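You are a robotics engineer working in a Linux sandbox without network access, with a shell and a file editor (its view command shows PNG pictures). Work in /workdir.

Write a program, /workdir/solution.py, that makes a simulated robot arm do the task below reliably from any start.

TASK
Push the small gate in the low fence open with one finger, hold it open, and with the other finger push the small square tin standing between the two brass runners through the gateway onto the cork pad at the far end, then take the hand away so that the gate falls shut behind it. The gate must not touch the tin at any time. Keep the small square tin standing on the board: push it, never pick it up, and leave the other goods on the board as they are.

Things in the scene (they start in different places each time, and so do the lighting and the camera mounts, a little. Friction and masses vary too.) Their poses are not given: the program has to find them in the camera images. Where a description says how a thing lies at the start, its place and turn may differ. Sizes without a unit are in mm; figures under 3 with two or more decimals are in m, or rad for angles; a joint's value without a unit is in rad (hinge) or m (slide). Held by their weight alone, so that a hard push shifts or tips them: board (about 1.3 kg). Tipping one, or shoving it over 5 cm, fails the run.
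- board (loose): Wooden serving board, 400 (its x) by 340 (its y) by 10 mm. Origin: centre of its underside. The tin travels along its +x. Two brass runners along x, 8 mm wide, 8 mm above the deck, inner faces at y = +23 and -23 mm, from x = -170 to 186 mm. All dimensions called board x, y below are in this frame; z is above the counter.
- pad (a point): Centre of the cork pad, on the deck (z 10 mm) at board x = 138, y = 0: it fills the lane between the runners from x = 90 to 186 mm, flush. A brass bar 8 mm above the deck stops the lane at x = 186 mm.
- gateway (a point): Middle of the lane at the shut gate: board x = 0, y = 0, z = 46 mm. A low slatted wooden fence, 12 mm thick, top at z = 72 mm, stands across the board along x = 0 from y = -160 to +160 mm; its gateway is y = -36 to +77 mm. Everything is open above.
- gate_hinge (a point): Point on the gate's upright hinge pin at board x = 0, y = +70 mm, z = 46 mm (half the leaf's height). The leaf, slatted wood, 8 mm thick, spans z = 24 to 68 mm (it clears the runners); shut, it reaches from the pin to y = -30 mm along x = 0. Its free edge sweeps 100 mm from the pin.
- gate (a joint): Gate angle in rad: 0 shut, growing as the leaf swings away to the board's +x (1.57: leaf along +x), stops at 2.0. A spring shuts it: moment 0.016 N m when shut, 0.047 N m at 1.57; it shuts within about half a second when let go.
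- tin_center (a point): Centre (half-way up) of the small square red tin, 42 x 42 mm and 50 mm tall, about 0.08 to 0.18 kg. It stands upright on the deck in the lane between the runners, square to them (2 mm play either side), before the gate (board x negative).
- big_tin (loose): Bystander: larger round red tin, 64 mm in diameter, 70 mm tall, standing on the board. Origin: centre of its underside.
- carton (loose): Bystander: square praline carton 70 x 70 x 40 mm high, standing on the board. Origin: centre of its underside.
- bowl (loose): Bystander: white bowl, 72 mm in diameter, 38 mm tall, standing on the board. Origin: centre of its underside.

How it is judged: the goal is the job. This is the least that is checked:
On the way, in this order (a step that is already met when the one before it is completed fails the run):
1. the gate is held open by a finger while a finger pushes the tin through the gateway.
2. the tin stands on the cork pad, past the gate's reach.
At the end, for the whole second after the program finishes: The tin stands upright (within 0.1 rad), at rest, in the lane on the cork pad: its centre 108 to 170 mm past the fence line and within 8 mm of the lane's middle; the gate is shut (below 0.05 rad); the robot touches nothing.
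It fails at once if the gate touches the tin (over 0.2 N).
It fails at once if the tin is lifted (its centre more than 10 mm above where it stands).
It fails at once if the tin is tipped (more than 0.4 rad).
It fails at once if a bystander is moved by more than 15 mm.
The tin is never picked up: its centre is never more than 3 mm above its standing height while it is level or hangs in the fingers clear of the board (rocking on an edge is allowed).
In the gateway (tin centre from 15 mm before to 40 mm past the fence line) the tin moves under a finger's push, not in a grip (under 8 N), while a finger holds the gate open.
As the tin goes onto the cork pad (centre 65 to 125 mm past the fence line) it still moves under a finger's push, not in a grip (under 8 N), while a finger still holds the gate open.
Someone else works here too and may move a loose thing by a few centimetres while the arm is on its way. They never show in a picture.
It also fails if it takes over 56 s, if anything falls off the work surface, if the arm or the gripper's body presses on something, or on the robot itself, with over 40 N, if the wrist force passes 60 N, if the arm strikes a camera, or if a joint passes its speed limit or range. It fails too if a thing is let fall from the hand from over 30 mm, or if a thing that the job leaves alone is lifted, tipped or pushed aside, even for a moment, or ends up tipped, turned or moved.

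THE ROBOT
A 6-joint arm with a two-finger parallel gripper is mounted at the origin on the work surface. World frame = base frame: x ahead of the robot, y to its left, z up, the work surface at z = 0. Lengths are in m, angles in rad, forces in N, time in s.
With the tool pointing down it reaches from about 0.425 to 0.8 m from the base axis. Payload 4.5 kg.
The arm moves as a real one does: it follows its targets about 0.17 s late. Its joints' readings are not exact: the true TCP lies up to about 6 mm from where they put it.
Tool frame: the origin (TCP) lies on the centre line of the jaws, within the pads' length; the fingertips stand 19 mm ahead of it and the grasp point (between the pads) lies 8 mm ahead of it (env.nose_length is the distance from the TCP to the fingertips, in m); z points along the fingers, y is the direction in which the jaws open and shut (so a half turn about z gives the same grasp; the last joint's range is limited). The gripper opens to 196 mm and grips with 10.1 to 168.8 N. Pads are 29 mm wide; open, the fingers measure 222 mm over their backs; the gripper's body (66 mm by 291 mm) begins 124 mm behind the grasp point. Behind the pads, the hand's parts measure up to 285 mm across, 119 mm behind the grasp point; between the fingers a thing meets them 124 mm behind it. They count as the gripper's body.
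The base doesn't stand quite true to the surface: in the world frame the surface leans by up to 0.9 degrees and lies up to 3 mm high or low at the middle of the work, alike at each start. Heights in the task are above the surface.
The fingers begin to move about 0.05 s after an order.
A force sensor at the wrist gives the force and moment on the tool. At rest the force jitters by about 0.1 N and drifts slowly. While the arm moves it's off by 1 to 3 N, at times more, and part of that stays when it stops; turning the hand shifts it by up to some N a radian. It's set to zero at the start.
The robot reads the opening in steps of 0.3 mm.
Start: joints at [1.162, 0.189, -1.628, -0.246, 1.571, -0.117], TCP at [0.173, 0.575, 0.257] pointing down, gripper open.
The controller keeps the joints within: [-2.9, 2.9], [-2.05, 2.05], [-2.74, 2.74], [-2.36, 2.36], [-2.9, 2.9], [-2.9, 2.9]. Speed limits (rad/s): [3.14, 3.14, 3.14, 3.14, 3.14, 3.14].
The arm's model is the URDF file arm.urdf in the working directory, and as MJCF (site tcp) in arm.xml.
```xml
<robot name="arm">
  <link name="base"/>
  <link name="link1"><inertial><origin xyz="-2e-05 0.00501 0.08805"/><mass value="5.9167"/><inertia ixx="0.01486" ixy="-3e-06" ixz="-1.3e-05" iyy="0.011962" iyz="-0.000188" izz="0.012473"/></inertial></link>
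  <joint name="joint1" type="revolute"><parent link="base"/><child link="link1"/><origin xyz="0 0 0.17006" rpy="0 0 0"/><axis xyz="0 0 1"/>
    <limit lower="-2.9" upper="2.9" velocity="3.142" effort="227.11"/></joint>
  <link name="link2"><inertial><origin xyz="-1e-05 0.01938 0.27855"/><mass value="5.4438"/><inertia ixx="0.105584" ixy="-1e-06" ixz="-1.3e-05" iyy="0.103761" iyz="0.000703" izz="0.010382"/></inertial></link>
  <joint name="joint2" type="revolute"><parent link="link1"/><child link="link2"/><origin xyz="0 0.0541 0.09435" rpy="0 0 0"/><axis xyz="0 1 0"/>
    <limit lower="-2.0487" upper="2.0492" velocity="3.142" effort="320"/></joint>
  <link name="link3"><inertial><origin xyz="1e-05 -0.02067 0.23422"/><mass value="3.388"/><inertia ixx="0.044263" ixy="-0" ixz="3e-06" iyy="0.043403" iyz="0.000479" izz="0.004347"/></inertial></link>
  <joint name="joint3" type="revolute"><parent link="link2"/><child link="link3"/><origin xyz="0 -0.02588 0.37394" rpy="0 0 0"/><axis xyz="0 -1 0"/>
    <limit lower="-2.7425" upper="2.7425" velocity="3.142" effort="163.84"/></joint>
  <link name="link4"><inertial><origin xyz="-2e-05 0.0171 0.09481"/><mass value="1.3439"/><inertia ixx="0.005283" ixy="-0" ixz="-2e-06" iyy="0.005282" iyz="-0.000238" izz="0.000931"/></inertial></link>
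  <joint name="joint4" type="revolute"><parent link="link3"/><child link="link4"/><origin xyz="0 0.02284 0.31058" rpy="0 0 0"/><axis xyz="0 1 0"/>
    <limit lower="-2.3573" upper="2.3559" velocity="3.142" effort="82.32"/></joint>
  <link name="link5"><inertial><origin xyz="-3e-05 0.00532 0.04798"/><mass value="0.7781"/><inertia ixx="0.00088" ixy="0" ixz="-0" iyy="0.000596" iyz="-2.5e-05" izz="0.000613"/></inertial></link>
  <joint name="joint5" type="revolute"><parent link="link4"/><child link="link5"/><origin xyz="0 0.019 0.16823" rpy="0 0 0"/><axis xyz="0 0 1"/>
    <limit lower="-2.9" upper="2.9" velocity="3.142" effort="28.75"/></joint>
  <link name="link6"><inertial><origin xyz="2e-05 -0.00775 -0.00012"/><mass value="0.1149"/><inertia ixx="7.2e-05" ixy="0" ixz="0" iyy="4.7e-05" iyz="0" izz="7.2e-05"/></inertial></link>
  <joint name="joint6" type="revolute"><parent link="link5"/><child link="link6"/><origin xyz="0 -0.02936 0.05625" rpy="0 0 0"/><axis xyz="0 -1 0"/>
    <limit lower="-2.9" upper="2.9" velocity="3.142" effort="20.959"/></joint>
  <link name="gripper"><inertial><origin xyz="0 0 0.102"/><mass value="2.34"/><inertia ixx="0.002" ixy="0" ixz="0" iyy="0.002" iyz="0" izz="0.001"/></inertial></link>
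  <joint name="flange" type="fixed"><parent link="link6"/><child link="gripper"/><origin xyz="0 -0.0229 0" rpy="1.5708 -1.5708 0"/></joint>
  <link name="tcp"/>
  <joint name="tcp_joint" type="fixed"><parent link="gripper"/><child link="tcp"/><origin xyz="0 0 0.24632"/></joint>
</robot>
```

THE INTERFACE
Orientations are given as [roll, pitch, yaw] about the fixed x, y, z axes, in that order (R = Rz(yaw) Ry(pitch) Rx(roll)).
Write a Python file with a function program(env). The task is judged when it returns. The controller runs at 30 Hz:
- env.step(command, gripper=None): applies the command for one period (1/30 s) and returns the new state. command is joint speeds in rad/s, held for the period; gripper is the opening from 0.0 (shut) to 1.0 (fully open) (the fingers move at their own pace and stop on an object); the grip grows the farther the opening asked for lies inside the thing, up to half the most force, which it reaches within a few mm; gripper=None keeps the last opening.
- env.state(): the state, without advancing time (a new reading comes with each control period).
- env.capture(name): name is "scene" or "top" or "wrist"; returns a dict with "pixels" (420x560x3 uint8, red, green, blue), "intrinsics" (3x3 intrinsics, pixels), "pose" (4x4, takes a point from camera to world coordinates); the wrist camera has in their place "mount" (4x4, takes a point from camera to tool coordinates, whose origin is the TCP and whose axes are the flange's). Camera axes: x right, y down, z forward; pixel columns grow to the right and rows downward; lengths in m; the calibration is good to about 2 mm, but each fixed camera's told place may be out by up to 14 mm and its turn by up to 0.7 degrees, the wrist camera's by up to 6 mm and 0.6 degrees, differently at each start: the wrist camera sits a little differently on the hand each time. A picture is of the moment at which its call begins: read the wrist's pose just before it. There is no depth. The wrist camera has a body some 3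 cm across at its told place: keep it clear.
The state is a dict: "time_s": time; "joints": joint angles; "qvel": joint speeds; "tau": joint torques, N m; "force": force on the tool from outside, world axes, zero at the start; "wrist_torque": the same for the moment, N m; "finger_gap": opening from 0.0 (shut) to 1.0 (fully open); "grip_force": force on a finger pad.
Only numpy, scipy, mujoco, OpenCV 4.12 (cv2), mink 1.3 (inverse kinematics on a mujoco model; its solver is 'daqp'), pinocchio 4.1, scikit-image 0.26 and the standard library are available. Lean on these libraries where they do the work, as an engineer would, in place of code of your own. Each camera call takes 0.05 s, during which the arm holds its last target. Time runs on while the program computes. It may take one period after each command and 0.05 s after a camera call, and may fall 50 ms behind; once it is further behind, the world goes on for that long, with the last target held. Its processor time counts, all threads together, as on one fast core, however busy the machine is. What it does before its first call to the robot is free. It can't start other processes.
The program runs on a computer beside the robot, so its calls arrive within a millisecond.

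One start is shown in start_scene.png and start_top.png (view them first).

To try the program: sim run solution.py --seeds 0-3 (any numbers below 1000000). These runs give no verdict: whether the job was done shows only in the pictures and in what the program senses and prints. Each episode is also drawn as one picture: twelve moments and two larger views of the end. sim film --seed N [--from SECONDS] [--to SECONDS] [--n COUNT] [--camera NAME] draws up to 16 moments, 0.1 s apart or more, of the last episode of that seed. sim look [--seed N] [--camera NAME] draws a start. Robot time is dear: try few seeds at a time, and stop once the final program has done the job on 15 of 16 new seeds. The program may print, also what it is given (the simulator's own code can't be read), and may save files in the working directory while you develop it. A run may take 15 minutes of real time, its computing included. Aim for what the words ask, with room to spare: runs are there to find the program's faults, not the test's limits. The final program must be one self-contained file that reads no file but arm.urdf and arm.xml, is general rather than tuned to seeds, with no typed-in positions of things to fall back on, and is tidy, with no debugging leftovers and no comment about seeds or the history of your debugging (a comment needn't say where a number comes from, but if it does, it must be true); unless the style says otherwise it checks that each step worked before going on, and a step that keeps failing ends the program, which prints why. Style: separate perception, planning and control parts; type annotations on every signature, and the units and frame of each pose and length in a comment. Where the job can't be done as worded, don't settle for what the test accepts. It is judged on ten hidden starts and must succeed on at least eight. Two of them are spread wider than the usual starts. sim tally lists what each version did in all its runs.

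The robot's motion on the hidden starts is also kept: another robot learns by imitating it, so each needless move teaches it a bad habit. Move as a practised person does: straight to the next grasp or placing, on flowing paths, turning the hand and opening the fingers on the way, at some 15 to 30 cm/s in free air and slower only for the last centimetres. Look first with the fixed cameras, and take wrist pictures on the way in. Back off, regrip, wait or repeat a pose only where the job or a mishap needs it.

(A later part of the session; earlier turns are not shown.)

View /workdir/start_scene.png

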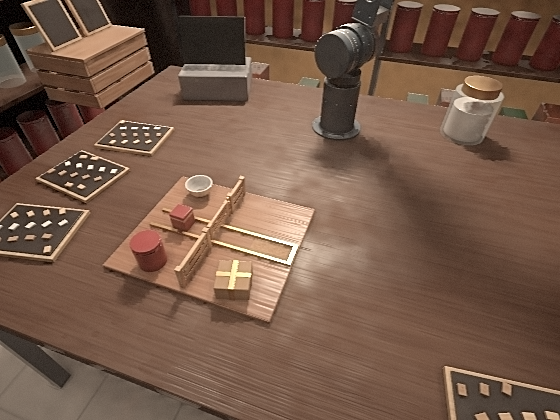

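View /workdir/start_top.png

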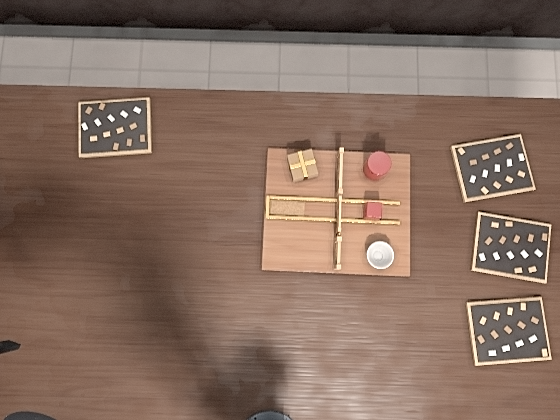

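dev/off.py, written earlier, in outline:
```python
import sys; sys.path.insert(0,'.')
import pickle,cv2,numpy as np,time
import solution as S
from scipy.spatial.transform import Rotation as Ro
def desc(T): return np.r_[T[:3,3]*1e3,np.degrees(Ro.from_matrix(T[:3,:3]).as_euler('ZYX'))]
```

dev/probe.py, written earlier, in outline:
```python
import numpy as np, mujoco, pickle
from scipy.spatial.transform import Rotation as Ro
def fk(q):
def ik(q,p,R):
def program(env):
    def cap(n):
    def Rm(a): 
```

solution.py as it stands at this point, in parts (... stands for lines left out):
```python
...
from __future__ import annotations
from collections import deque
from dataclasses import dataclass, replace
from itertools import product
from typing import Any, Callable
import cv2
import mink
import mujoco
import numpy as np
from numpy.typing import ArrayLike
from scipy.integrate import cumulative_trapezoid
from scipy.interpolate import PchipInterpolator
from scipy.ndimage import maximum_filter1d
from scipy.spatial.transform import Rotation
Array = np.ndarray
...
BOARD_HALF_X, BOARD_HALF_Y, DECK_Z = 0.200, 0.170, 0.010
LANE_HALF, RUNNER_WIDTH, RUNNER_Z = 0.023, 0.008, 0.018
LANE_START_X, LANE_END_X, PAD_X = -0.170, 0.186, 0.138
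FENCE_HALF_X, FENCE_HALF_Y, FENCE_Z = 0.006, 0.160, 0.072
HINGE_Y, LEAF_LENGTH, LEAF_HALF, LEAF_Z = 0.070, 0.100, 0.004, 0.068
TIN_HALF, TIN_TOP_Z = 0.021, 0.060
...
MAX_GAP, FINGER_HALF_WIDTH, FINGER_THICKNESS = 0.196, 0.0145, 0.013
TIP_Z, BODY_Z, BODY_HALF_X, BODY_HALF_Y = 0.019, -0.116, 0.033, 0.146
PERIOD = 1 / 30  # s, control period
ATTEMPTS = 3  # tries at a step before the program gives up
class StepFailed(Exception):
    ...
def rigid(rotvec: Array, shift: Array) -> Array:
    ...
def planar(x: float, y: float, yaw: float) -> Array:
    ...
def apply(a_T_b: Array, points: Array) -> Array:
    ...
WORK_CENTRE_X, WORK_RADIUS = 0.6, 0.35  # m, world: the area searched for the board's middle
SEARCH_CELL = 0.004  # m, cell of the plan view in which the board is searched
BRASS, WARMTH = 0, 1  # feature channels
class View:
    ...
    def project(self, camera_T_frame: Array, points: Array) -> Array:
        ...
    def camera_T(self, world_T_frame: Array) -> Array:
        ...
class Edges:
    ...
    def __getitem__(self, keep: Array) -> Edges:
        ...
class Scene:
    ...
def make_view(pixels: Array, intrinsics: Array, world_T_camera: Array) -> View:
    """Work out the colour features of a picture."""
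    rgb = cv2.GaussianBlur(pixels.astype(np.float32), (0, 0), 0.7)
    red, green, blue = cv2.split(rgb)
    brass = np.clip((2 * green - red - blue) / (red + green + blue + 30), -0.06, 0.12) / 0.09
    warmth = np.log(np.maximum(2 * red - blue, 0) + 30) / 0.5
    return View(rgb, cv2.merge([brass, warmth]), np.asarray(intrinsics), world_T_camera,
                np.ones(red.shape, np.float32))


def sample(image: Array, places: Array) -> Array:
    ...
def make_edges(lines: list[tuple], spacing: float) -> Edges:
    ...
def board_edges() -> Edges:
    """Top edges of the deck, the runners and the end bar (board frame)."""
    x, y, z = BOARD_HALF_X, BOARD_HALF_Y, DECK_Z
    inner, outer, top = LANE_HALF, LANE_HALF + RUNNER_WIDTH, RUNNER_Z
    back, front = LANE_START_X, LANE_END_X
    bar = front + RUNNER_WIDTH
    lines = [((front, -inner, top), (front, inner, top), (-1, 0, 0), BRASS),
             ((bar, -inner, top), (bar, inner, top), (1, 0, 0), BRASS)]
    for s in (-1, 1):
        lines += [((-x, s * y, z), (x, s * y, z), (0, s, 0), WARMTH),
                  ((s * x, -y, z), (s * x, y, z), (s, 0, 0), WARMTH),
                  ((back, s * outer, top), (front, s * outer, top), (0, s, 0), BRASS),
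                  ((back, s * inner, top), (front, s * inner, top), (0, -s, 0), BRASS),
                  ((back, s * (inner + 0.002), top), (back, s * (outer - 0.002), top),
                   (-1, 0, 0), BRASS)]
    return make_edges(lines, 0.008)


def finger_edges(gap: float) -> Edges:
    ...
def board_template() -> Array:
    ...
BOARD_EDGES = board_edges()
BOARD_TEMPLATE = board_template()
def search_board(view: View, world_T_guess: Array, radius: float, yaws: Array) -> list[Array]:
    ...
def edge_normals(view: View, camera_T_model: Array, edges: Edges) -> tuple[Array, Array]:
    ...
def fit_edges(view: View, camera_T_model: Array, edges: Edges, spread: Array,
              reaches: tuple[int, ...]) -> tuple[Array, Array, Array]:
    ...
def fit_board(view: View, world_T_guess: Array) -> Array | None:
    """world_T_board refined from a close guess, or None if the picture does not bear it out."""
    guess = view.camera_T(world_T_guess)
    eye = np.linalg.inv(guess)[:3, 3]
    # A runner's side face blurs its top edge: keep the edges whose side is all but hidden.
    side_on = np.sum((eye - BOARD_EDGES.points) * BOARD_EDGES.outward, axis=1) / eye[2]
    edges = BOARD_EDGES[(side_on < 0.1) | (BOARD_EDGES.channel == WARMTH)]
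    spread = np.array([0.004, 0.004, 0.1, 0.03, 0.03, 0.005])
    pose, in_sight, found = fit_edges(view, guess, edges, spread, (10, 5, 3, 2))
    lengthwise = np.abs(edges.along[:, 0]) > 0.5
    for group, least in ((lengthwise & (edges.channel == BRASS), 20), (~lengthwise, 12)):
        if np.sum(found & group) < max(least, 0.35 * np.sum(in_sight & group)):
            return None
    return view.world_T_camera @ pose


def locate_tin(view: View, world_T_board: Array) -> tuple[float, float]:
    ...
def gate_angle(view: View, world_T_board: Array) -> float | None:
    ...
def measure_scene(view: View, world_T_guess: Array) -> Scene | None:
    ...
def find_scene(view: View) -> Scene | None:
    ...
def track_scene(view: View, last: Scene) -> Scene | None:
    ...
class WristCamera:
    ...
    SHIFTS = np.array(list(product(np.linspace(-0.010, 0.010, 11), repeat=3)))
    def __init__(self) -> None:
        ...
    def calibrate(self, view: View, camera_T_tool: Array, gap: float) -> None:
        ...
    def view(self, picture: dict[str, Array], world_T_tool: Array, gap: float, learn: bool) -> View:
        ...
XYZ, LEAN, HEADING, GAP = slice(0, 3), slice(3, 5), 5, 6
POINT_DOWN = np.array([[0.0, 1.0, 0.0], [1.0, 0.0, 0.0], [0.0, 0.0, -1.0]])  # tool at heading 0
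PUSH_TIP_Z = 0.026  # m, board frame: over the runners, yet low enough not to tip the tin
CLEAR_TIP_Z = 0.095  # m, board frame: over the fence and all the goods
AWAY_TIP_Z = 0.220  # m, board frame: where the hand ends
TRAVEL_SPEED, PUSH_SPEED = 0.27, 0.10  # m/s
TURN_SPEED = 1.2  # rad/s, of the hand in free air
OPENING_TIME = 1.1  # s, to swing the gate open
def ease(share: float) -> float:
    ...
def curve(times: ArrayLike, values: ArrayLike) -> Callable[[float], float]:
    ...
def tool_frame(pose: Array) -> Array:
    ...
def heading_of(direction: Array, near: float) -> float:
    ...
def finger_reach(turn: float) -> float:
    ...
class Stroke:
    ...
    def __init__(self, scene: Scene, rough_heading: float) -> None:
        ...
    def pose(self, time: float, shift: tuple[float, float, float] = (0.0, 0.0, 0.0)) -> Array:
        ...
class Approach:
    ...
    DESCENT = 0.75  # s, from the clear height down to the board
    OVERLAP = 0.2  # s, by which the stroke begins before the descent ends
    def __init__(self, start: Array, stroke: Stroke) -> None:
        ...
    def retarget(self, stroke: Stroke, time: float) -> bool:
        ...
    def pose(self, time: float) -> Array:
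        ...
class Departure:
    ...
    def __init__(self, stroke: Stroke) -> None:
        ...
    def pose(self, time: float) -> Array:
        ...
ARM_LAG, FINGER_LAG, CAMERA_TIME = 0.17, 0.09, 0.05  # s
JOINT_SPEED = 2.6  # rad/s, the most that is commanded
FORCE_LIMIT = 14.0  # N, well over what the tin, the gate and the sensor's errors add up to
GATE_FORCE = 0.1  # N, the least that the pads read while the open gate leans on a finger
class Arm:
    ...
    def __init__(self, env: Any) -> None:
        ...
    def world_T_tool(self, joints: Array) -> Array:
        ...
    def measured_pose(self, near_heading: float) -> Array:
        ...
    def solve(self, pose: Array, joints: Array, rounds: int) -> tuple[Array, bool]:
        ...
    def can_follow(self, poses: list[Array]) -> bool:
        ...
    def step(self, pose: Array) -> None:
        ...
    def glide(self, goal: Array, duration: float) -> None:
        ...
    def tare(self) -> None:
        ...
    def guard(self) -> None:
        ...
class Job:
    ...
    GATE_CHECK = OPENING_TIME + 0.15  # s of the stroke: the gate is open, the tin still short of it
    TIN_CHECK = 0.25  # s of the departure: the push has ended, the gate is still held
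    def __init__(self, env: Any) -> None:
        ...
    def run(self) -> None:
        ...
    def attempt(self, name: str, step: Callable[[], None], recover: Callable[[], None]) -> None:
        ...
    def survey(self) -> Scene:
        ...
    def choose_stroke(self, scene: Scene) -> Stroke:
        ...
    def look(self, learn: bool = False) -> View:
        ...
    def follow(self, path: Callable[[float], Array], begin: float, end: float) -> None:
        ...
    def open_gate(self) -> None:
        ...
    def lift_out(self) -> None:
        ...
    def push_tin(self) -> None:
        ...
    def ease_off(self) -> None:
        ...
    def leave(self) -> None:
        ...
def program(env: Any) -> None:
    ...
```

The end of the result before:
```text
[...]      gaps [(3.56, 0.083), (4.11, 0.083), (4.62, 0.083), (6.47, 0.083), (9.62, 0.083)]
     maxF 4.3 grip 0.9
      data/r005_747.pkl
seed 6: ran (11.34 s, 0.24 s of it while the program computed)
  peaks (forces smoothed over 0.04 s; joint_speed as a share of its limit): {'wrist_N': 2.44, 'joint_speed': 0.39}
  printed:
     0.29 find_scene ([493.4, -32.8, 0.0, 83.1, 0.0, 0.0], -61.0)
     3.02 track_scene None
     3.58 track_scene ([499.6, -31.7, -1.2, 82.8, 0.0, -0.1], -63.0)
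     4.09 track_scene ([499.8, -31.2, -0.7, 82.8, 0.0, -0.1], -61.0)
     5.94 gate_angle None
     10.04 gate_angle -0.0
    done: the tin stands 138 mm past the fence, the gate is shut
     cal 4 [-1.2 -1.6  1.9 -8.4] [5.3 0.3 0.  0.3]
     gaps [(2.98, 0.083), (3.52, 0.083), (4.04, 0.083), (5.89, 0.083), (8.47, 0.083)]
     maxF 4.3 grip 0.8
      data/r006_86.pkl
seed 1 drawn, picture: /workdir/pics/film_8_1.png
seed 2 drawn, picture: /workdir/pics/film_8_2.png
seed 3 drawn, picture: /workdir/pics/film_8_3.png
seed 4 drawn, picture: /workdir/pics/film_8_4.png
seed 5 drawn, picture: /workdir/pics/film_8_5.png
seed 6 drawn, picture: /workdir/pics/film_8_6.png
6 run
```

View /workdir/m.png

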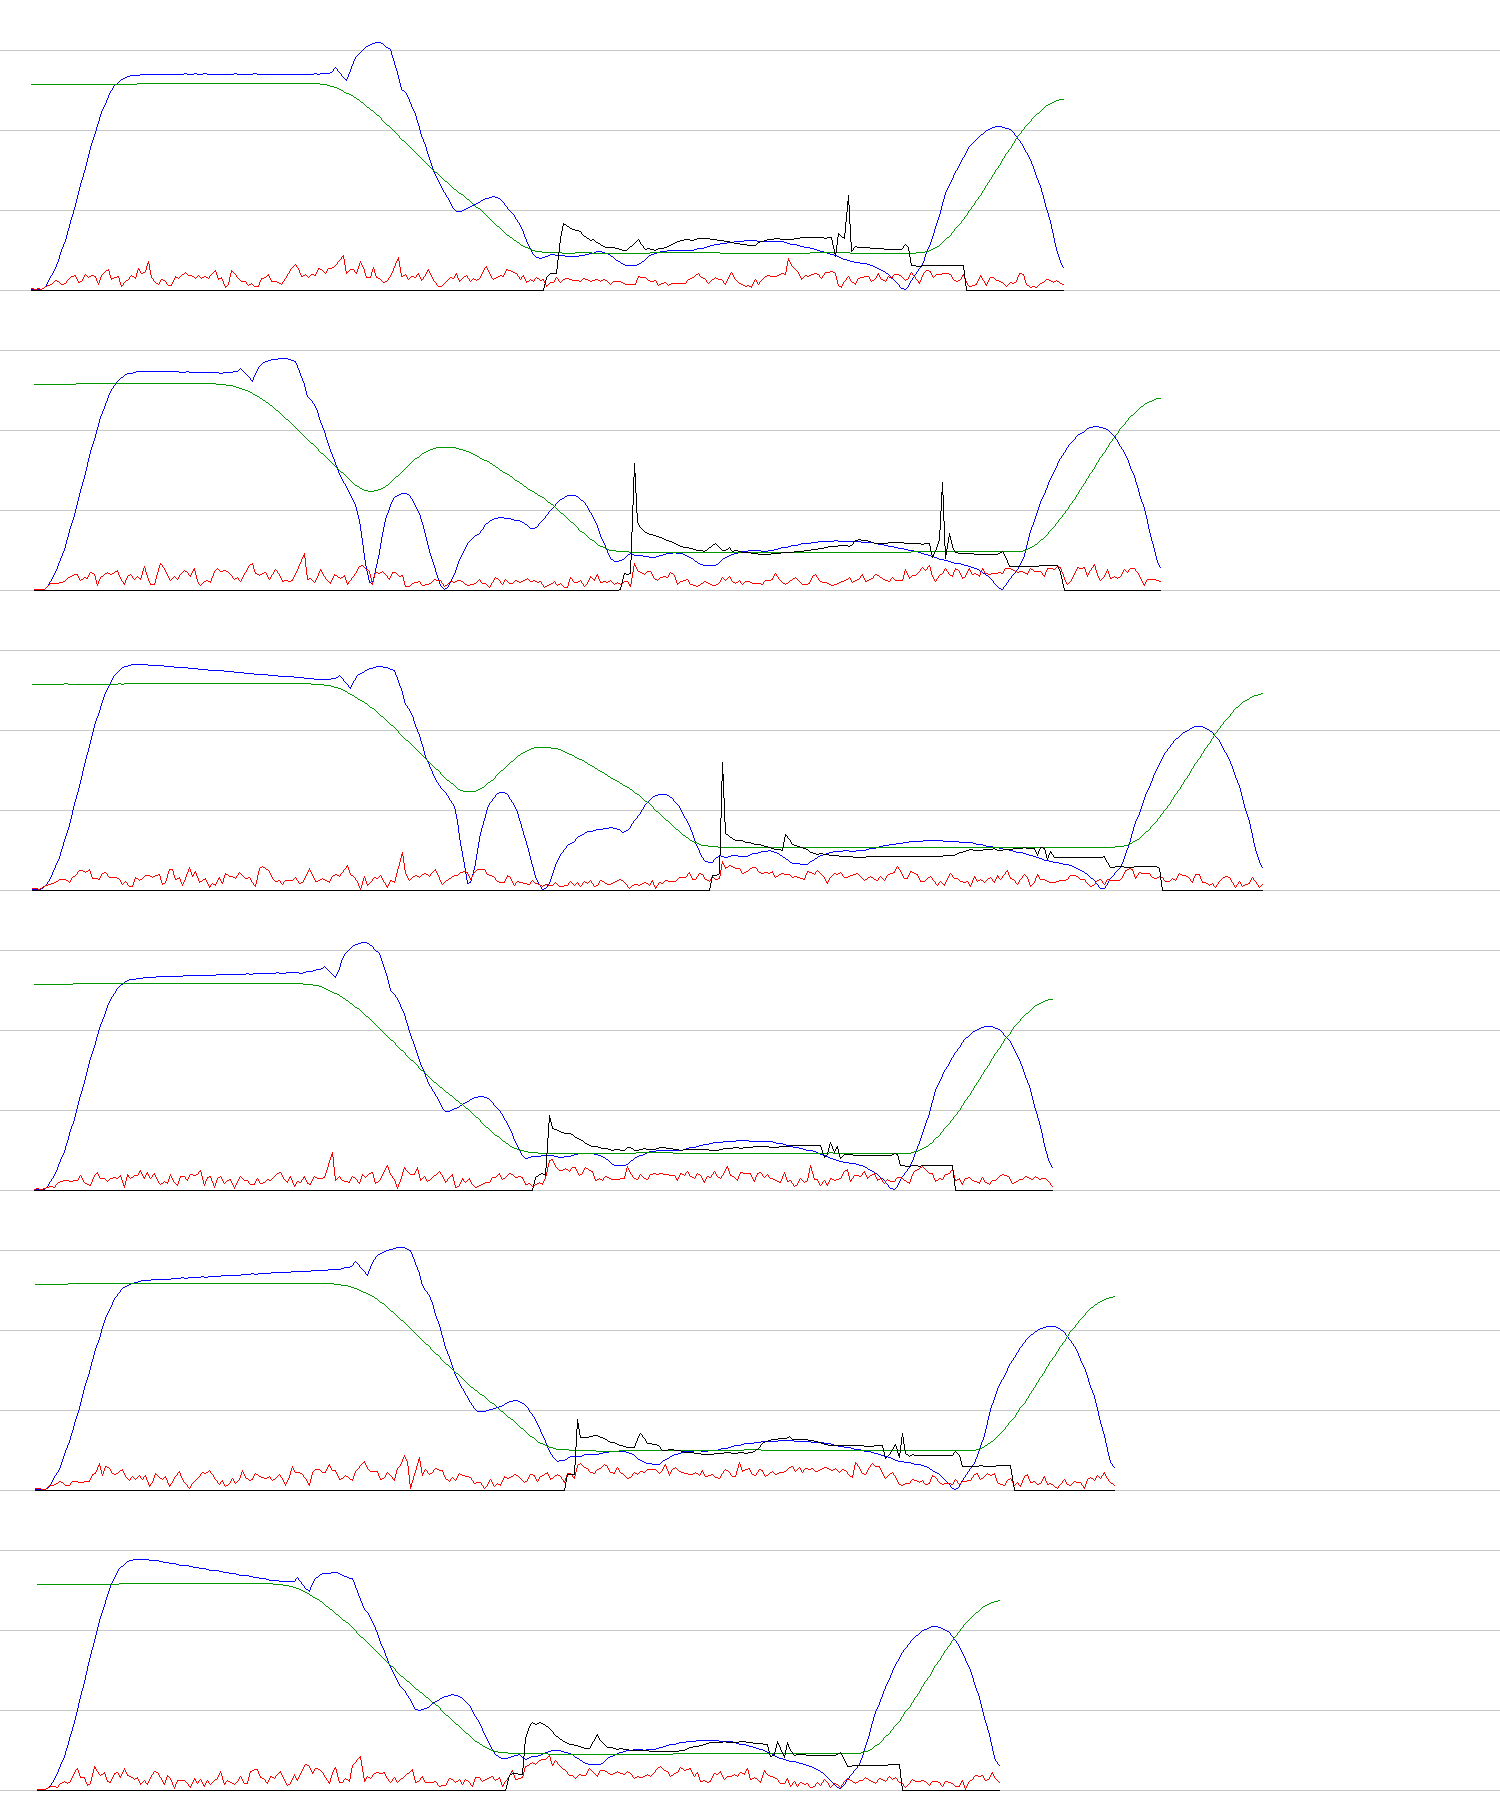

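```bash
cd /workdir; cat > dev/off3.py <<'E'
import sys; sys.path.insert(0,'dev')
from off import *
from probe import fk
ims=[]
fe=S.fit_edges
last={}
def spy(v,T,e,sp,re):
    r=fe(v,T,e,sp,re); last.update(e=e,r=r); return r
S.fit_edges=spy
for f in sys.argv[1:]:
    r=pickle.load(open(f,'rb')); print(f, r['pics'][1]['intrinsics'][0].round(1),r['pics'][1]['mount'][:3,3]*1e3); W=S.WristCamera(); B=r['scenes'][0][1]; k=0
    for c in r['pics'][1:]:
        if c['name']!='wrist': continue
        T=fk(c['state']['joints']); v=W.view(c,T,c['state']['finger_gap']*.196,T[2,3]>.09 and c is not r['pics'][-1]); k+=1
        if k==1: continue
        g=S.search_board(v,B,.08,np.radians(range(-15,16,3)))[0] if T[2,3]>.09 else B
        b=S.fit_board(v,g); p,ins,fo=last['r']; e=last['e']; L=np.abs(e.along[:,0])>.5
        bb=v.world_T_camera@p
        print(' z%.0f'%(T[2,3]*1e3),b is not None,desc(g)[:4],desc(bb),[(int((fo&m).sum()),int((ins&m).sum())) for m in (L&(e.channel==0),L&(e.channel==1),~L)],np.round(S.locate_tin(v,bb),4)*[1e3,1])
        if b is not None and T[2,3]>.09: B=b
        if k<5:
            im=cv2.resize(v.rgb[:300,:,::-1].astype(np.uint8),None,fx=1.2,fy=1.2)
            for q,o in zip(v.project(p,e.points)[ins],fo[ins]): cv2.circle(im,tuple(np.int32((q+.5)*1.2).tolist()),1,(0,255,0) if o else (255,0,0),-1)
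            ims.append(im)
cv2.imwrite('m.png',np.vstack([np.hstack(ims[i:i+3]) for i in range(0,min(len(ims),15),3)]))
E
python dev/off3.py data/r002* data/r003* data/r005* data/r006* data/r00[014]*
```

View /workdir/m.png

```text
data/r002_162.pkl [421.    0.  279.4] [  71.86   -4.3  -226.98]
 z252 True [569.81 157.32   0.   115.75] [569.25 158.53  -2.82 115.27   0.01   0.06] [(59, 60), (33, 36), (43, 49)] [-170.    0.]
 z203 True [569.25 158.53  -2.82 115.27] [570.88 158.5   -2.84 115.58   0.04   0.13] [(118, 122), (27, 35), (60, 65)] [-105.5     0.16]
 z141 True [569.16 162.11  -2.84 115.58] [570.43 160.27   1.53 115.59   0.     0.16] [(114, 124), (0, 2), (24, 27)] [-106.5     0.84]
 z170 True [568.7  163.87   1.53 115.59] [570.49 159.91   1.47 115.66  -0.06   0.21] [(121, 130), (0, 5), (26, 27)] [-106.      0.82]
 z173 True [568.76 163.52   1.48 115.66] [570.61 159.24   0.14 115.65  -0.17   0.29] [(122, 130), (6, 6), (26, 27)] [-106.      0.83]
 z135 True [568.87 162.85   0.16 115.65] [570.56 159.73   1.6  115.67  -0.2    0.29] [(103, 115), (0, 0), (24, 25)] [-106.      0.78]
 z47 False [570.56 159.73   1.6  115.67] [570.77 159.05  -0.46 115.73  -0.23   0.27] [(99, 104), (0, 0), (10, 12)] [-106.5     0.72]
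 z48 False [570.56 159.73   1.6  115.67] [571.02 159.04  -3.6  115.78  -0.1    0.21] [(14, 25), (23, 23), (30, 36)] [138.5   0.8]
 z240 True [572.29 156.12   1.58 115.67] [571.98 157.89  -3.17 115.82  -0.03   0.37] [(82, 86), (61, 64), (35, 42)] [139.    0.9]
data/r003_313.pkl [421.    0.  279.4] [  71.85   -4.31 -226.98]
 z251 True [497.73 -87.75   0.    94.75] [499.49 -87.81   1.07  94.58  -0.01  -0.  ] [(42, 44), (47, 47), (33, 43)] [-170.    0.]
 z203 True [499.49 -87.81   1.07  94.58] [499.23 -88.43  -1.02  94.71   0.02  -0.06] [(71, 78), (29, 36), (44, 57)] [-120.      1.02]
 z140 True [498.9  -84.44  -1.02  94.71] [500.32 -85.74   6.79  94.48   0.02  -0.03] [(89, 114), (0, 0), (20, 27)] [-121.5     0.88]
 z170 True [500.   -81.76   6.78  94.48] [500.48 -85.18   9.44  94.45   0.01   0.01] [(84, 119), (0, 0), (22, 29)] [-121.5     0.87]
 z175 True [500.17 -81.19   9.44  94.45] [500.51 -85.05   9.95  94.44  -0.01   0.05] [(84, 120), (0, 0), (24, 31)] [-121.5     0.88]
 z140 True [500.2  -81.06   9.95  94.44] [500.49 -85.29   7.99  94.43  -0.01   0.08] [(81, 114), (0, 0), (21, 27)] [-121.5     0.87]
 z53 False [500.49 -85.29   7.99  94.43] [500.11 -85.93   3.59  94.46  -0.01   0.07] [(94, 105), (0, 0), (9, 12)] [-118.5     0.85]
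 z53 False [500.49 -85.29   7.99  94.43] [499.94 -88.24  -1.38  94.52   0.15   0.04] [(15, 24), (23, 23), (30, 36)] [140.     0.81]
 z246 True [501.11 -93.26   7.99  94.43] [500.24 -90.08  -1.72  94.51   0.14   0.26] [(53, 84), (56, 63), (34, 42)] [140.5    0.97]
data/r005_747.pkl [421.    0.  279.4] [  71.85   -4.3  -226.98]
 z252 True [682.51 -80.05   0.    77.12] [685.22 -79.29  -3.26  77.84  -0.04   0.16] [(89, 129), (21, 24), (36, 46)] [-125.5     0.99]
 z202 True [681.31 -78.45  -3.25  77.84] [683.19 -80.8   -1.51  77.8    0.05   0.03] [(88, 126), (19, 19), (50, 62)] [-121.5     0.75]
 z139 True [684.03 -76.89  -1.51  77.8 ] [683.77 -79.18   3.81  77.77   0.03  -0.  ] [(86, 117), (0, 0), (23, 26)] [-122.5     0.83]
 z49 False [683.77 -79.18   3.81  77.77] [683.92 -78.23   3.15  77.66  -0.01  -0.02] [(85, 98), (0, 0), (9, 12)] [-120.      0.69]
 z49 False [683.77 -79.18   3.81  77.77] [683.   -79.72  -1.64  77.67   0.1   -0.04] [(12, 22), (20, 20), (27, 33)] [138.     0.79]
 z242 True [682.92 -83.09   3.81  77.77] [683.6  -80.12  -1.92  77.7    0.16   0.23] [(57, 79), (55, 57), (34, 40)] [138.5    0.91]
data/r006_86.pkl [421.    0.  279.4] [  71.86   -4.3  -226.98]
 z251 True [497.42 -33.27   0.    83.06] [499.41 -30.5    0.05  82.72  -0.    -0.  ] [(38, 56), (31, 35), (40, 46)] [-170.    0.]
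 z203 True [499.41 -30.5    0.05  82.72] [499.59 -31.66  -1.21  82.82   0.01  -0.09] [(78, 121), (21, 39), (52, 58)] [-63.     0.52]
 z140 True [500.09 -27.69  -1.21  82.82] [499.79 -31.21  -0.7   82.79   0.03  -0.06] [(84, 125), (6, 12), (26, 26)] [-61.     0.84]
 z45 False [499.79 -31.21  -0.7   82.79] [501.57 -28.79   4.18  82.61   0.04  -0.05] [(85, 108), (0, 0), (3, 3)] [-65.     0.68]
 z45 False [499.79 -31.21  -0.7   82.79] [500.88 -31.34  -0.8   82.83   0.09  -0.06] [(13, 25), (22, 23), (27, 33)] [137.5    0.78]
 z237 True [499.29 -35.18  -0.7   82.79] [500.51 -32.57  -2.06  82.81   0.16  -0.01] [(47, 84), (58, 63), (34, 41)] [138.     0.97]
data/r000_981.pkl [421.    0.  279.4] [  71.86   -4.31 -226.98]
 z252 True [622.61  -2.54   0.    61.82] [623.47  -1.84   0.42  62.24  -0.03   0.06] [(68, 81), (25, 29), (34, 40)] [-71.     1.28]
 z203 True [623.47  -1.84   0.42  62.24] [623.35  -2.42  -2.75  62.39   0.03  -0.04] [(92, 173), (24, 28), (51, 61)] [-73.     1.12]
 z139 True [625.21   1.12  -2.76  62.39] [623.45  -2.67  -0.63  62.28  -0.02   0.01] [(80, 123), (9, 9), (24, 27)] [-73.5    0.89]
 z45 False [623.45  -2.67  -0.63  62.28] [624.87  -2.24   3.32  62.27   0.     0.  ] [(101, 107), (0, 0), (3, 4)] [-75.5    0.71]
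 z45 False [623.45  -2.67  -0.63  62.28] [622.99  -4.05  -1.25  62.33   0.1    0.02] [(14, 25), (23, 23), (30, 36)] [139.5    0.78]
 z237 True [621.59  -6.21  -0.63  62.28] [621.65  -4.75  -1.3   62.32   0.04   0.11] [(77, 85), (50, 65), (36, 42)] [140.     0.93]
data/r001_579.pkl [421.    0.  279.4] [  71.86   -4.3  -226.98]
 z253 True [ 639.05 -100.49    0.     65.45] [640.56 -98.19  -1.58  66.03  -0.01   0.11] [(99, 115), (26, 26), (37, 43)] [-86.5    1.42]
 z203 True [640.56 -98.19  -1.58  66.03] [639.84 -99.59  -1.77  66.03   0.02   0.06] [(150, 155), (20, 25), (58, 64)] [-85.5    1.03]
 z140 True [641.46 -95.94  -1.78  66.03] [639.67 -98.62   0.7   65.94  -0.03   0.12] [(119, 122), (5, 5), (26, 26)] [-86.     0.86]
 z46 False [639.67 -98.62   0.7   65.94] [640.08 -98.58   1.08  65.93  -0.09   0.11] [(102, 104), (0, 0), (8, 8)] [-87.     0.73]
 z46 False [639.67 -98.62   0.7   65.94] [640.14 -98.98  -2.08  66.1    0.02   0.06] [(13, 24), (22, 22), (28, 34)] [138.5   0.8]
 z239 True [ 638.04 -102.27    0.7    65.94] [ 639.92 -100.34   -1.66   66.13    0.07    0.15] [(72, 79), (57, 59), (33, 41)] [139.   1.]
data/r004_0.pkl [421.    0.  279.4] [  71.85   -4.3  -226.98]
 z252 True [661.46 -45.72   0.    66.37] [663.   -44.03  -1.26  66.46  -0.01   0.07] [(108, 126), (30, 30), (32, 46)] [-88.     1.42]
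 z202 True [663.   -44.03  -1.26  66.46] [661.64 -45.95  -1.61  66.46  -0.05  -0.01] [(157, 167), (18, 25), (55, 64)] [-86.     1.19]
 z139 True [663.24 -42.29  -1.6   66.46] [661.7  -43.87   0.54  66.42  -0.13   0.03] [(111, 122), (5, 7), (23, 26)] [-87.    0.9]
 z45 False [661.7  -43.87   0.54  66.42] [661.82 -42.77   1.4   66.43  -0.11   0.03] [(102, 107), (0, 0), (4, 7)] [-86.5    0.85]
 z46 False [661.7  -43.87   0.54  66.42] [661.23 -42.91  -3.27  66.63  -0.03  -0.04] [(17, 25), (23, 23), (29, 35)] [137.    0.8]
 z238 True [661.7  -43.87   0.54  66.42] [662.69 -43.67  -1.93  66.64  -0.05   0.03] [(77, 86), (62, 66), (36, 42)] [137.5    0.96]
```

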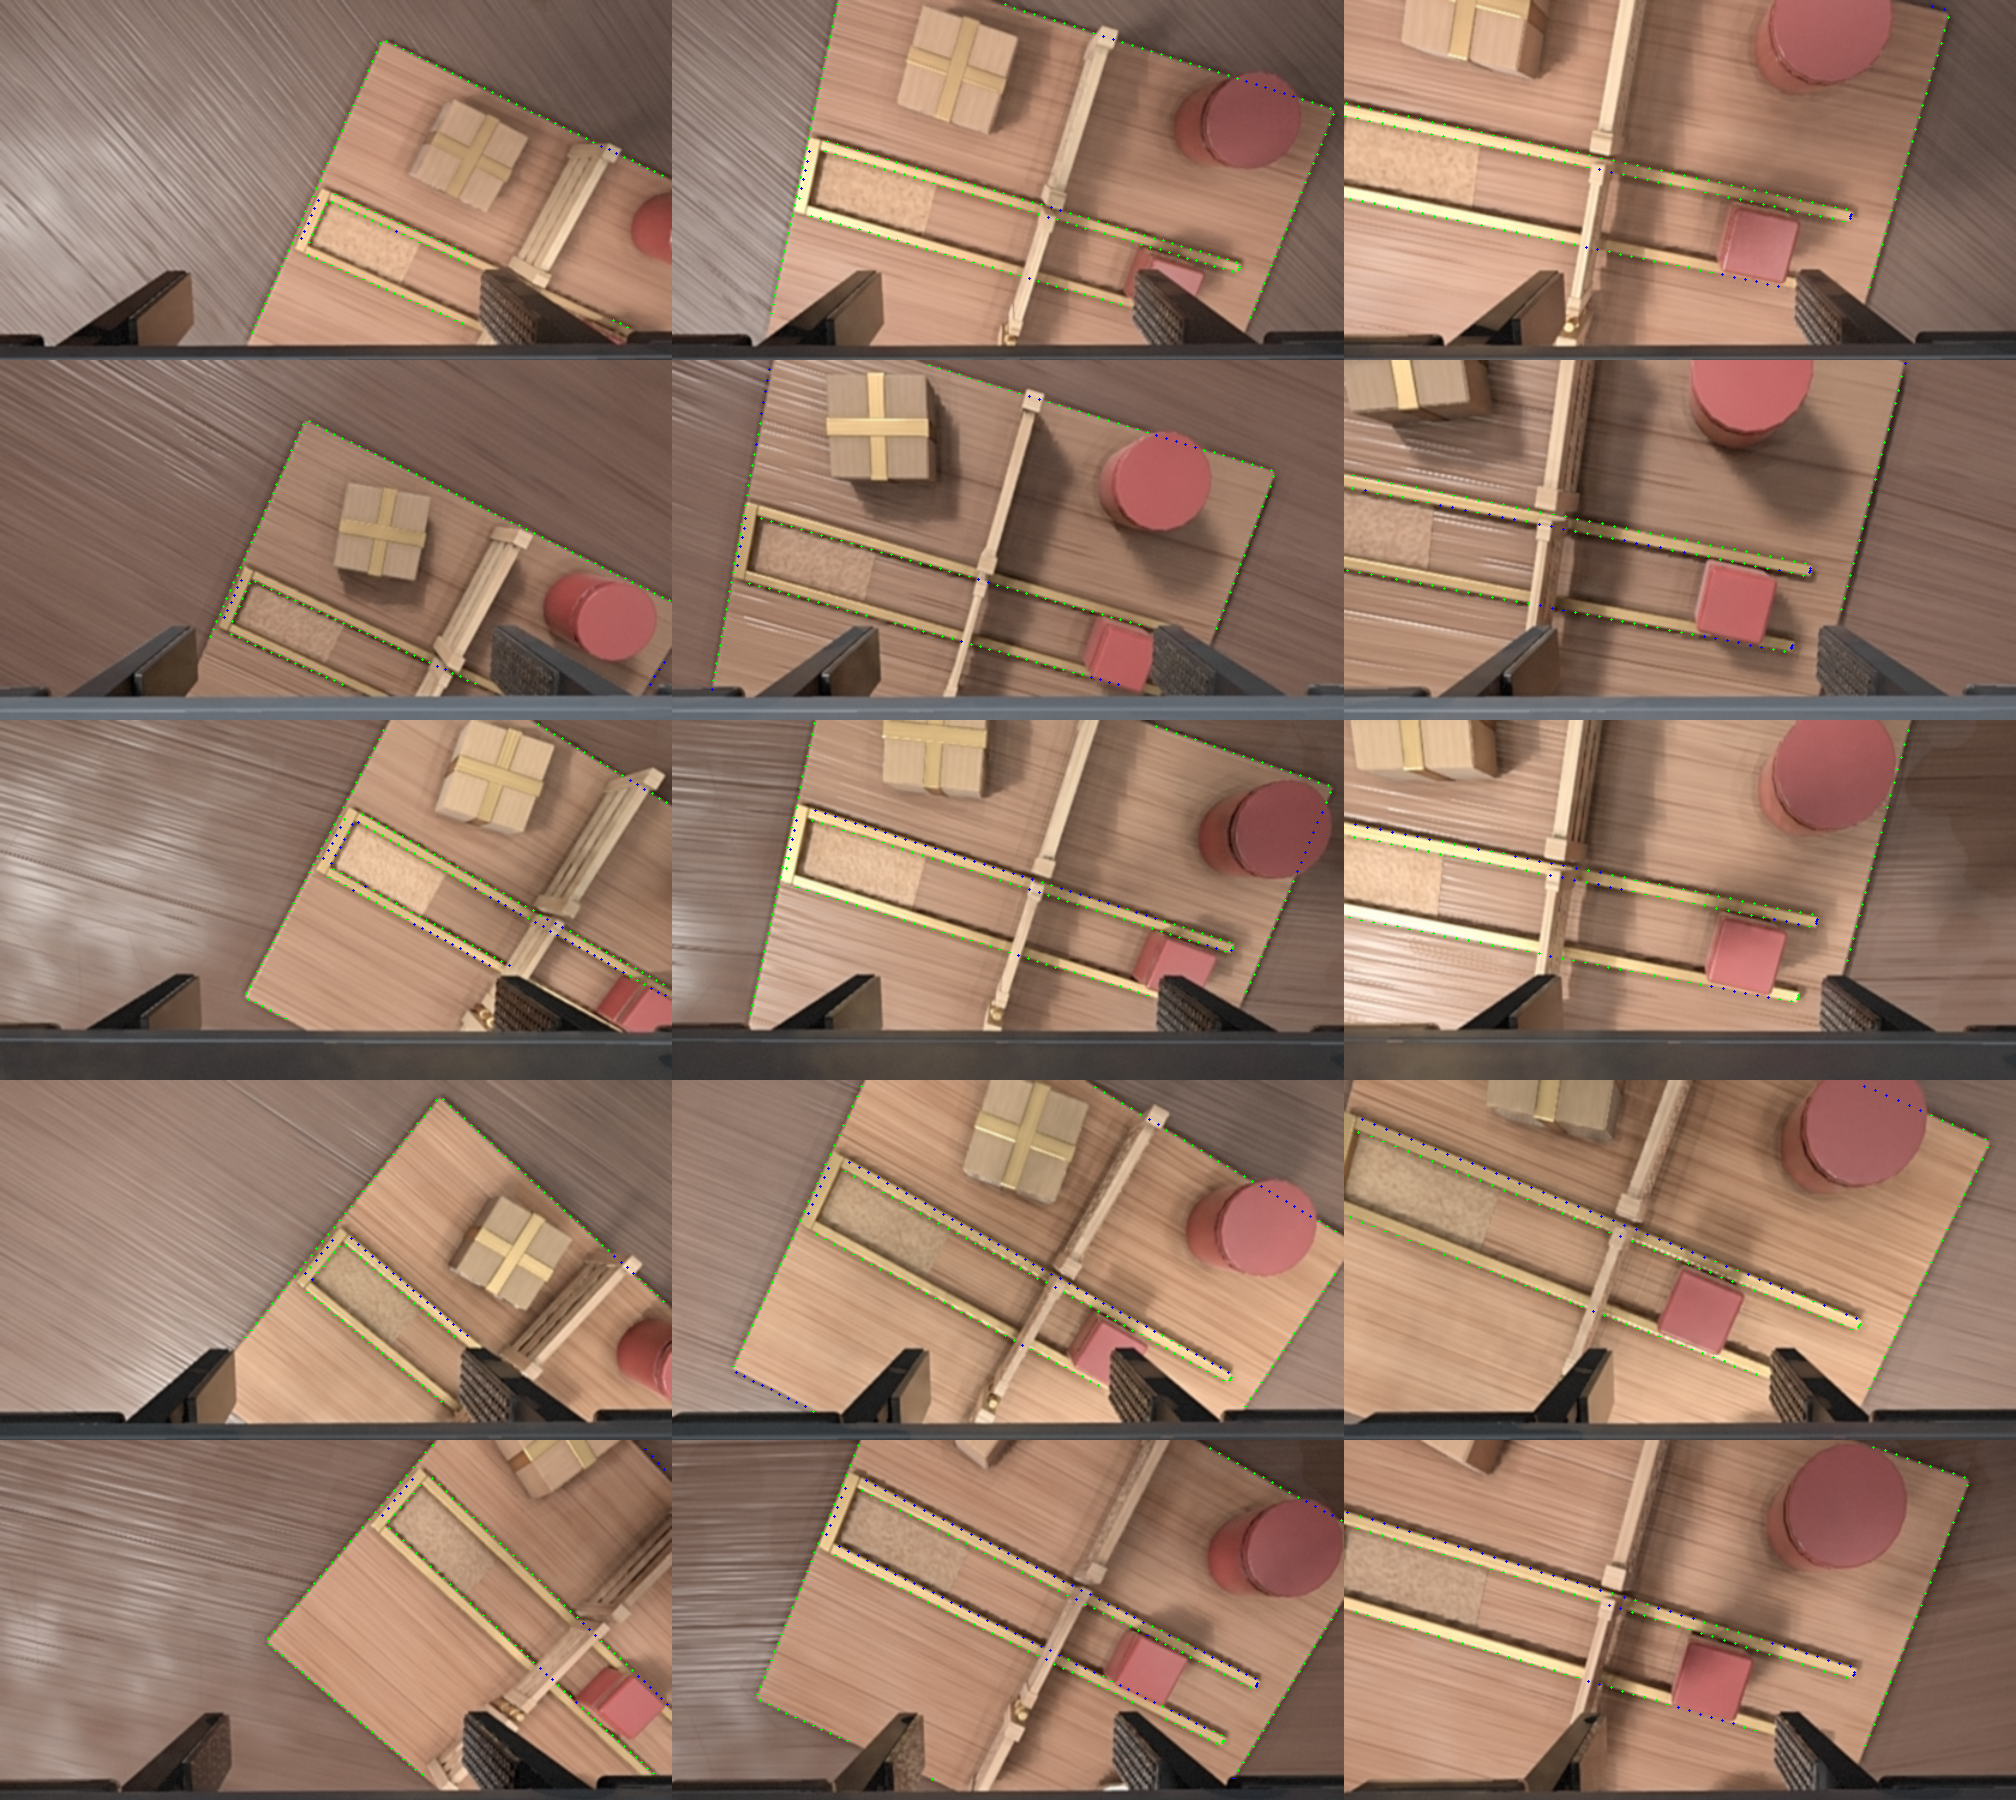

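```bash
cd /workdir; python - <<'E'
s=open('solution.py').read()
def rep(a,b):
    global s
    assert s.count(a)==1,a
    s=s.replace(a,b)
rep('''    brass = np.clip((2 * green - red - blue) / (red + green + blue + 30), -0.06, 0.12) / 0.09
    warmth = np.log(np.maximum(2 * red - blue, 0) + 30) / 0.5
''','''    light = cv2.blur(red, (61, 61)) + 30  # scaling by a broad mean keeps the edges in place
    brass = np.maximum((2 * green - red - blue) / light, -0.15) / 0.2
    warmth = (2 * red - blue) / light / 0.5
''')
rep('''    bar = front + RUNNER_WIDTH
    lines = [((front, -inner, top), (front, inner, top), (-1, 0, 0), BRASS),
             ((bar, -inner, top), (bar, inner, top), (1, 0, 0), BRASS)]
''','''    lines = [((front, -inner, top), (front, inner, top), (-1, 0, 0), BRASS)]
''')
open('solution.py','w').write(s)
E
python dev/off3.py data/r00[0-6]* | grep -v "z4\|z5" | cut -c1-9,40-; sed -i 's/spread = np.array(\[0.004, 0.004, 0.1,/spread = np.array([0.04, 0.04, 0.1,/' solution.py; echo; python dev/off3.py data/r00[0-6]* | grep -v "z4\|z5" | cut -c1-9,40-110;sed -i 's/spread = np.array(\[0.04, 0.04, 0.1,/spread = np.array([0.004, 0.004, 0.1,/' solution.py
```

```text
data/r000  71.86   -4.31 -226.98]
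 z252 Tru] [623.02  -1.84  -1.16  62.24  -0.02   0.01] [(69, 81), (25, 30), (34, 34)] [-72.     1.33]
 z203 Tru] [623.24  -2.87  -2.69  62.3   -0.11   0.07] [(160, 171), (23, 27), (54, 55)] [-72.5    1.12]
 z139 Tru] [623.21  -3.23  -1.15  62.27  -0.16   0.09] [(114, 124), (9, 9), (27, 27)] [-73.5    0.89]
 z237 Tru] [621.5   -4.92  -2.31  62.33  -0.06   0.18] [(77, 85), (54, 65), (36, 36)] [140.5    0.95]
data/r001  71.86   -4.3  -226.98]
 z253 Tru5.45] [639.95 -98.46  -1.9   65.99   0.04  -0.02] [(98, 114), (26, 26), (33, 38)] [-86.5    1.44]
 z203 Tru] [639.48 -99.44  -1.7   65.99   0.08  -0.08] [(116, 120), (20, 25), (58, 58)] [-85.5    1.03]
 z140 Tru] [639.41 -98.89  -0.29  65.94   0.04   0.02] [(119, 124), (5, 5), (26, 26)] [-86.     0.87]
 z239 Tru5.94] [ 639.6  -100.3    -2.02   66.04    0.1    -0.12] [(74, 79), (55, 58), (30, 35)] [139.5    1.03]
data/r002  71.86   -4.3  -226.98]
 z252 Tru] [569.23 158.36  -3.54 115.27   0.04   0.07] [(52, 58), (34, 37), (43, 43)] [-170.    0.]
 z203 Tru] [570.78 158.52  -3.1  115.55   0.12   0.11] [(111, 122), (27, 35), (59, 59)] [-106.      0.16]
 z141 Tru] [570.61 158.62  -2.39 115.6    0.11   0.14] [(105, 125), (3, 3), (27, 27)] [-106.      0.88]
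 z170 Tru] [570.55 158.58  -2.34 115.65   0.09   0.16] [(108, 130), (6, 6), (27, 27)] [-106.      0.86]
 z173 Tru] [570.57 158.63  -2.13 115.67   0.08   0.2 ] [(104, 130), (6, 6), (27, 27)] [-106.      0.85]
 z135 Tru] [570.44 158.61  -1.83 115.68   0.06   0.19] [(98, 116), (0, 0), (25, 25)] [-106.      0.82]
 z240 Tru] [572.02 157.82  -3.16 115.8    0.19   0.25] [(80, 86), (61, 64), (35, 36)] [138.5    0.92]
data/r003  71.85   -4.31 -226.98]
 z251 Tru] [499.43 -87.59  -0.64  94.55  -0.06   0.04] [(41, 44), (46, 47), (38, 38)] [-170.    0.]
 z203 Tru] [499.42 -88.55  -1.57  94.62  -0.02   0.04] [(70, 77), (29, 36), (50, 51)] [-119.5     1.02]
 z140 Tru] [499.76 -87.43   2.11  94.45  -0.03   0.08] [(104, 116), (0, 0), (25, 27)] [-120.5     0.93]
 z170 Tru] [499.58 -87.58   2.42  94.47  -0.04   0.13] [(110, 122), (1, 1), (30, 30)] [-120.5     0.94]
 z175 Tru] [499.56 -87.67   2.21  94.46  -0.08   0.19] [(111, 123), (2, 2), (30, 31)] [-120.5     0.95]
 z140 Tru] [499.69 -87.77   1.59  94.46  -0.08   0.2 ] [(102, 116), (0, 0), (27, 28)] [-120.5     0.94]
 z246 Tru] [500.12 -90.05  -2.7   94.49   0.05   0.13] [(77, 84), (57, 62), (30, 36)] [140.5   1. ]
data/r00471.85   -4.3  -226.98]
 z252 Tru] [662.77 -44.23  -1.95  66.52   0.03  -0.05] [(108, 125), (30, 30), (37, 40)] [-88.5    1.43]
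 z202 Tru] [661.41 -45.69  -2.02  66.38   0.12  -0.21] [(154, 167), (21, 25), (58, 58)] [-86.5    1.19]
 z139 Tru] [661.29 -44.14  -1.48  66.46   0.15  -0.21] [(113, 123), (5, 7), (26, 26)] [-87.     0.92]
 z238 Tru] [662.6  -43.62  -2.26  66.59   0.15  -0.27] [(80, 85), (62, 66), (36, 36)] [137.5    0.97]
data/r005  71.85   -4.3  -226.98]
 z252 Tru] [684.34 -79.41  -2.12  77.73   0.02   0.04] [(119, 128), (21, 23), (40, 40)] [-124.5     0.99]
 z202 Tru] [683.34 -80.81  -1.99  77.65   0.07  -0.07] [(121, 126), (19, 19), (49, 56)] [-122.      0.75]
 z139 Tru] [682.78 -80.55  -0.77  77.71   0.01  -0.07] [(108, 119), (0, 0), (26, 26)] [-122.      0.88]
 z242 Tru] [683.38 -80.26  -2.63  77.67   0.11  -0.02] [(72, 79), (54, 57), (33, 34)] [138.5    0.93]
data/r006 71.86   -4.3  -226.98]
 z251 Tru] [500.02 -30.83  -2.63  82.73   0.01   0.08] [(56, 56), (32, 36), (41, 41)] [-170.    0.]
 z203 Tru] [499.87 -31.82  -1.96  82.66   0.1    0.01] [(113, 121), (30, 39), (52, 52)] [-63.     0.51]
 z140 Tru] [500.06 -31.04  -0.27  82.65   0.05   0.12] [(121, 125), (6, 12), (26, 26)] [-61.     0.85]
 z237 Tru] [500.64 -32.9   -1.99  82.8    0.18   0.08] [(74, 84), (58, 63), (34, 35)] [138.     0.97]

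data/r000  71.86   -4.31 -226.98]
 z252 Tru] [623.09  -1.83  -2.48  62.25  -0.2    0.76] [(69, 81), (31, 31), (34,
 z203 Tru] [623.11  -3.19  -2.56  62.28  -0.37   0.02] [(161, 171), (23, 27), (5
 z139 Tru] [623.21  -3.38  -0.88  62.27  -0.37   0.03] [(114, 124), (9, 9), (27,
 z237 Tru] [621.69  -4.73  -1.58  62.36   0.63   0.32] [(75, 85), (53, 64), (37,
data/r001  71.86   -4.3  -226.98]
 z253 Tru5.45] [639.82 -98.49  -0.86  65.95   0.67   0.14] [(99, 114), (25, 26),
 z203 Tru] [639.48 -99.31  -1.72  65.99   0.16  -0.12] [(150, 155), (20, 25), (5
 z140 Tru] [639.41 -98.85   0.11  65.94   0.02   0.21] [(118, 123), (5, 5), (26,
 z239 Tru5.94] [ 639.63 -100.17   -1.63   66.03    0.47   -0.3 ] [(72, 79), (55,
data/r002  71.86   -4.3  -226.98]
 z252 Tru] [569.28 158.35  -0.49 115.26   0.27   1.43] [(53, 58), (33, 37), (42,
 z203 Tru] [570.53 158.87  -3.18 115.56   0.45   0.22] [(111, 122), (27, 35), (5
 z141 Tru] [570.6  158.43  -2.91 115.64   0.18   0.12] [(107, 125), (3, 3), (27,
 z170 Tru] [570.52 158.55  -2.38 115.65   0.12   0.19] [(112, 130), (6, 6), (27,
 z173 Tru] [570.56 158.64  -1.91 115.67   0.04   0.29] [(104, 130), (6, 6), (27,
 z135 Tru] [570.64 158.29  -1.86 115.65  -0.24   0.33] [(96, 116), (0, 0), (25, 
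 z240 Tru] [572.02 157.93  -2.56 115.81   0.57   0.24] [(80, 86), (61, 64), (35,
data/r003  71.85   -4.31 -226.98]
 z251 Tru] [499.5  -87.7    0.39  94.57  -0.1    0.71] [(41, 44), (46, 47), (38,
 z203 Tru] [499.24 -88.11  -1.37  94.64   0.4    0.24] [(71, 77), (29, 36), (50,
 z140 Tru] [499.5  -88.67   0.78  94.43  -0.46   0.57] [(105, 116), (0, 0), (27,
 z170 Tru] [499.53 -88.02   2.59  94.42  -0.42   0.56] [(109, 122), (1, 1), (29,
 z175 Tru] [499.55 -87.93   2.62  94.44  -0.36   0.49] [(110, 123), (2, 2), (31,
 z140 Tru] [499.54 -88.79   0.8   94.41  -0.57   0.67] [(104, 116), (0, 0), (28,
 z246 Tru] [500.17 -89.88  -1.92  94.53   0.61   0.01] [(77, 84), (58, 62), (30,
data/r00471.85   -4.3  -226.98]
 z252 Tru] [662.7  -44.27  -1.59  66.5    0.35  -0.06] [(109, 125), (30, 30), (3
 z202 Tru] [661.54 -45.24  -2.35  66.39   0.44  -0.31] [(157, 167), (21, 25), (5
 z139 Tru] [661.17 -44.12  -2.1   66.49   0.36  -0.24] [(114, 124), (5, 7), (26,
 z238 Tru] [662.57 -43.59  -2.37  66.58   0.14  -0.32] [(79, 85), (62, 66), (36,
data/r005  71.85   -4.3  -226.98]
 z252 Tru] [684.17 -79.46  -1.03  77.68   0.48   0.3 ] [(118, 128), (21, 23), (4
 z202 Tru] [683.41 -80.64  -2.21  77.62   0.15  -0.27] [(121, 126), (19, 19), (4
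 z139 Tru] [682.81 -81.22   0.18  77.54  -1.11   0.01] [(105, 119), (0, 0), (27,
 z242 Tru] [683.45 -80.18  -2.11  77.68   0.44  -0.03] [(72, 79), (54, 57), (33,
data/r006 71.86   -4.3  -226.98]
 z251 Tru] [499.87 -30.81   0.65  82.73   0.02   1.24] [(56, 56), (32, 36), (40,
 z203 Tru] [499.88 -31.5   -2.05  82.69   0.34   0.05] [(115, 121), (29, 39), (5
 z140 Tru] [500.03 -31.02   0.09  82.66   0.05   0.34] [(121, 125), (6, 12), (26
 z237 Tru] [500.68 -32.66  -1.44  82.8    0.74  -0.08] [(74, 84), (58, 63), (34,
```

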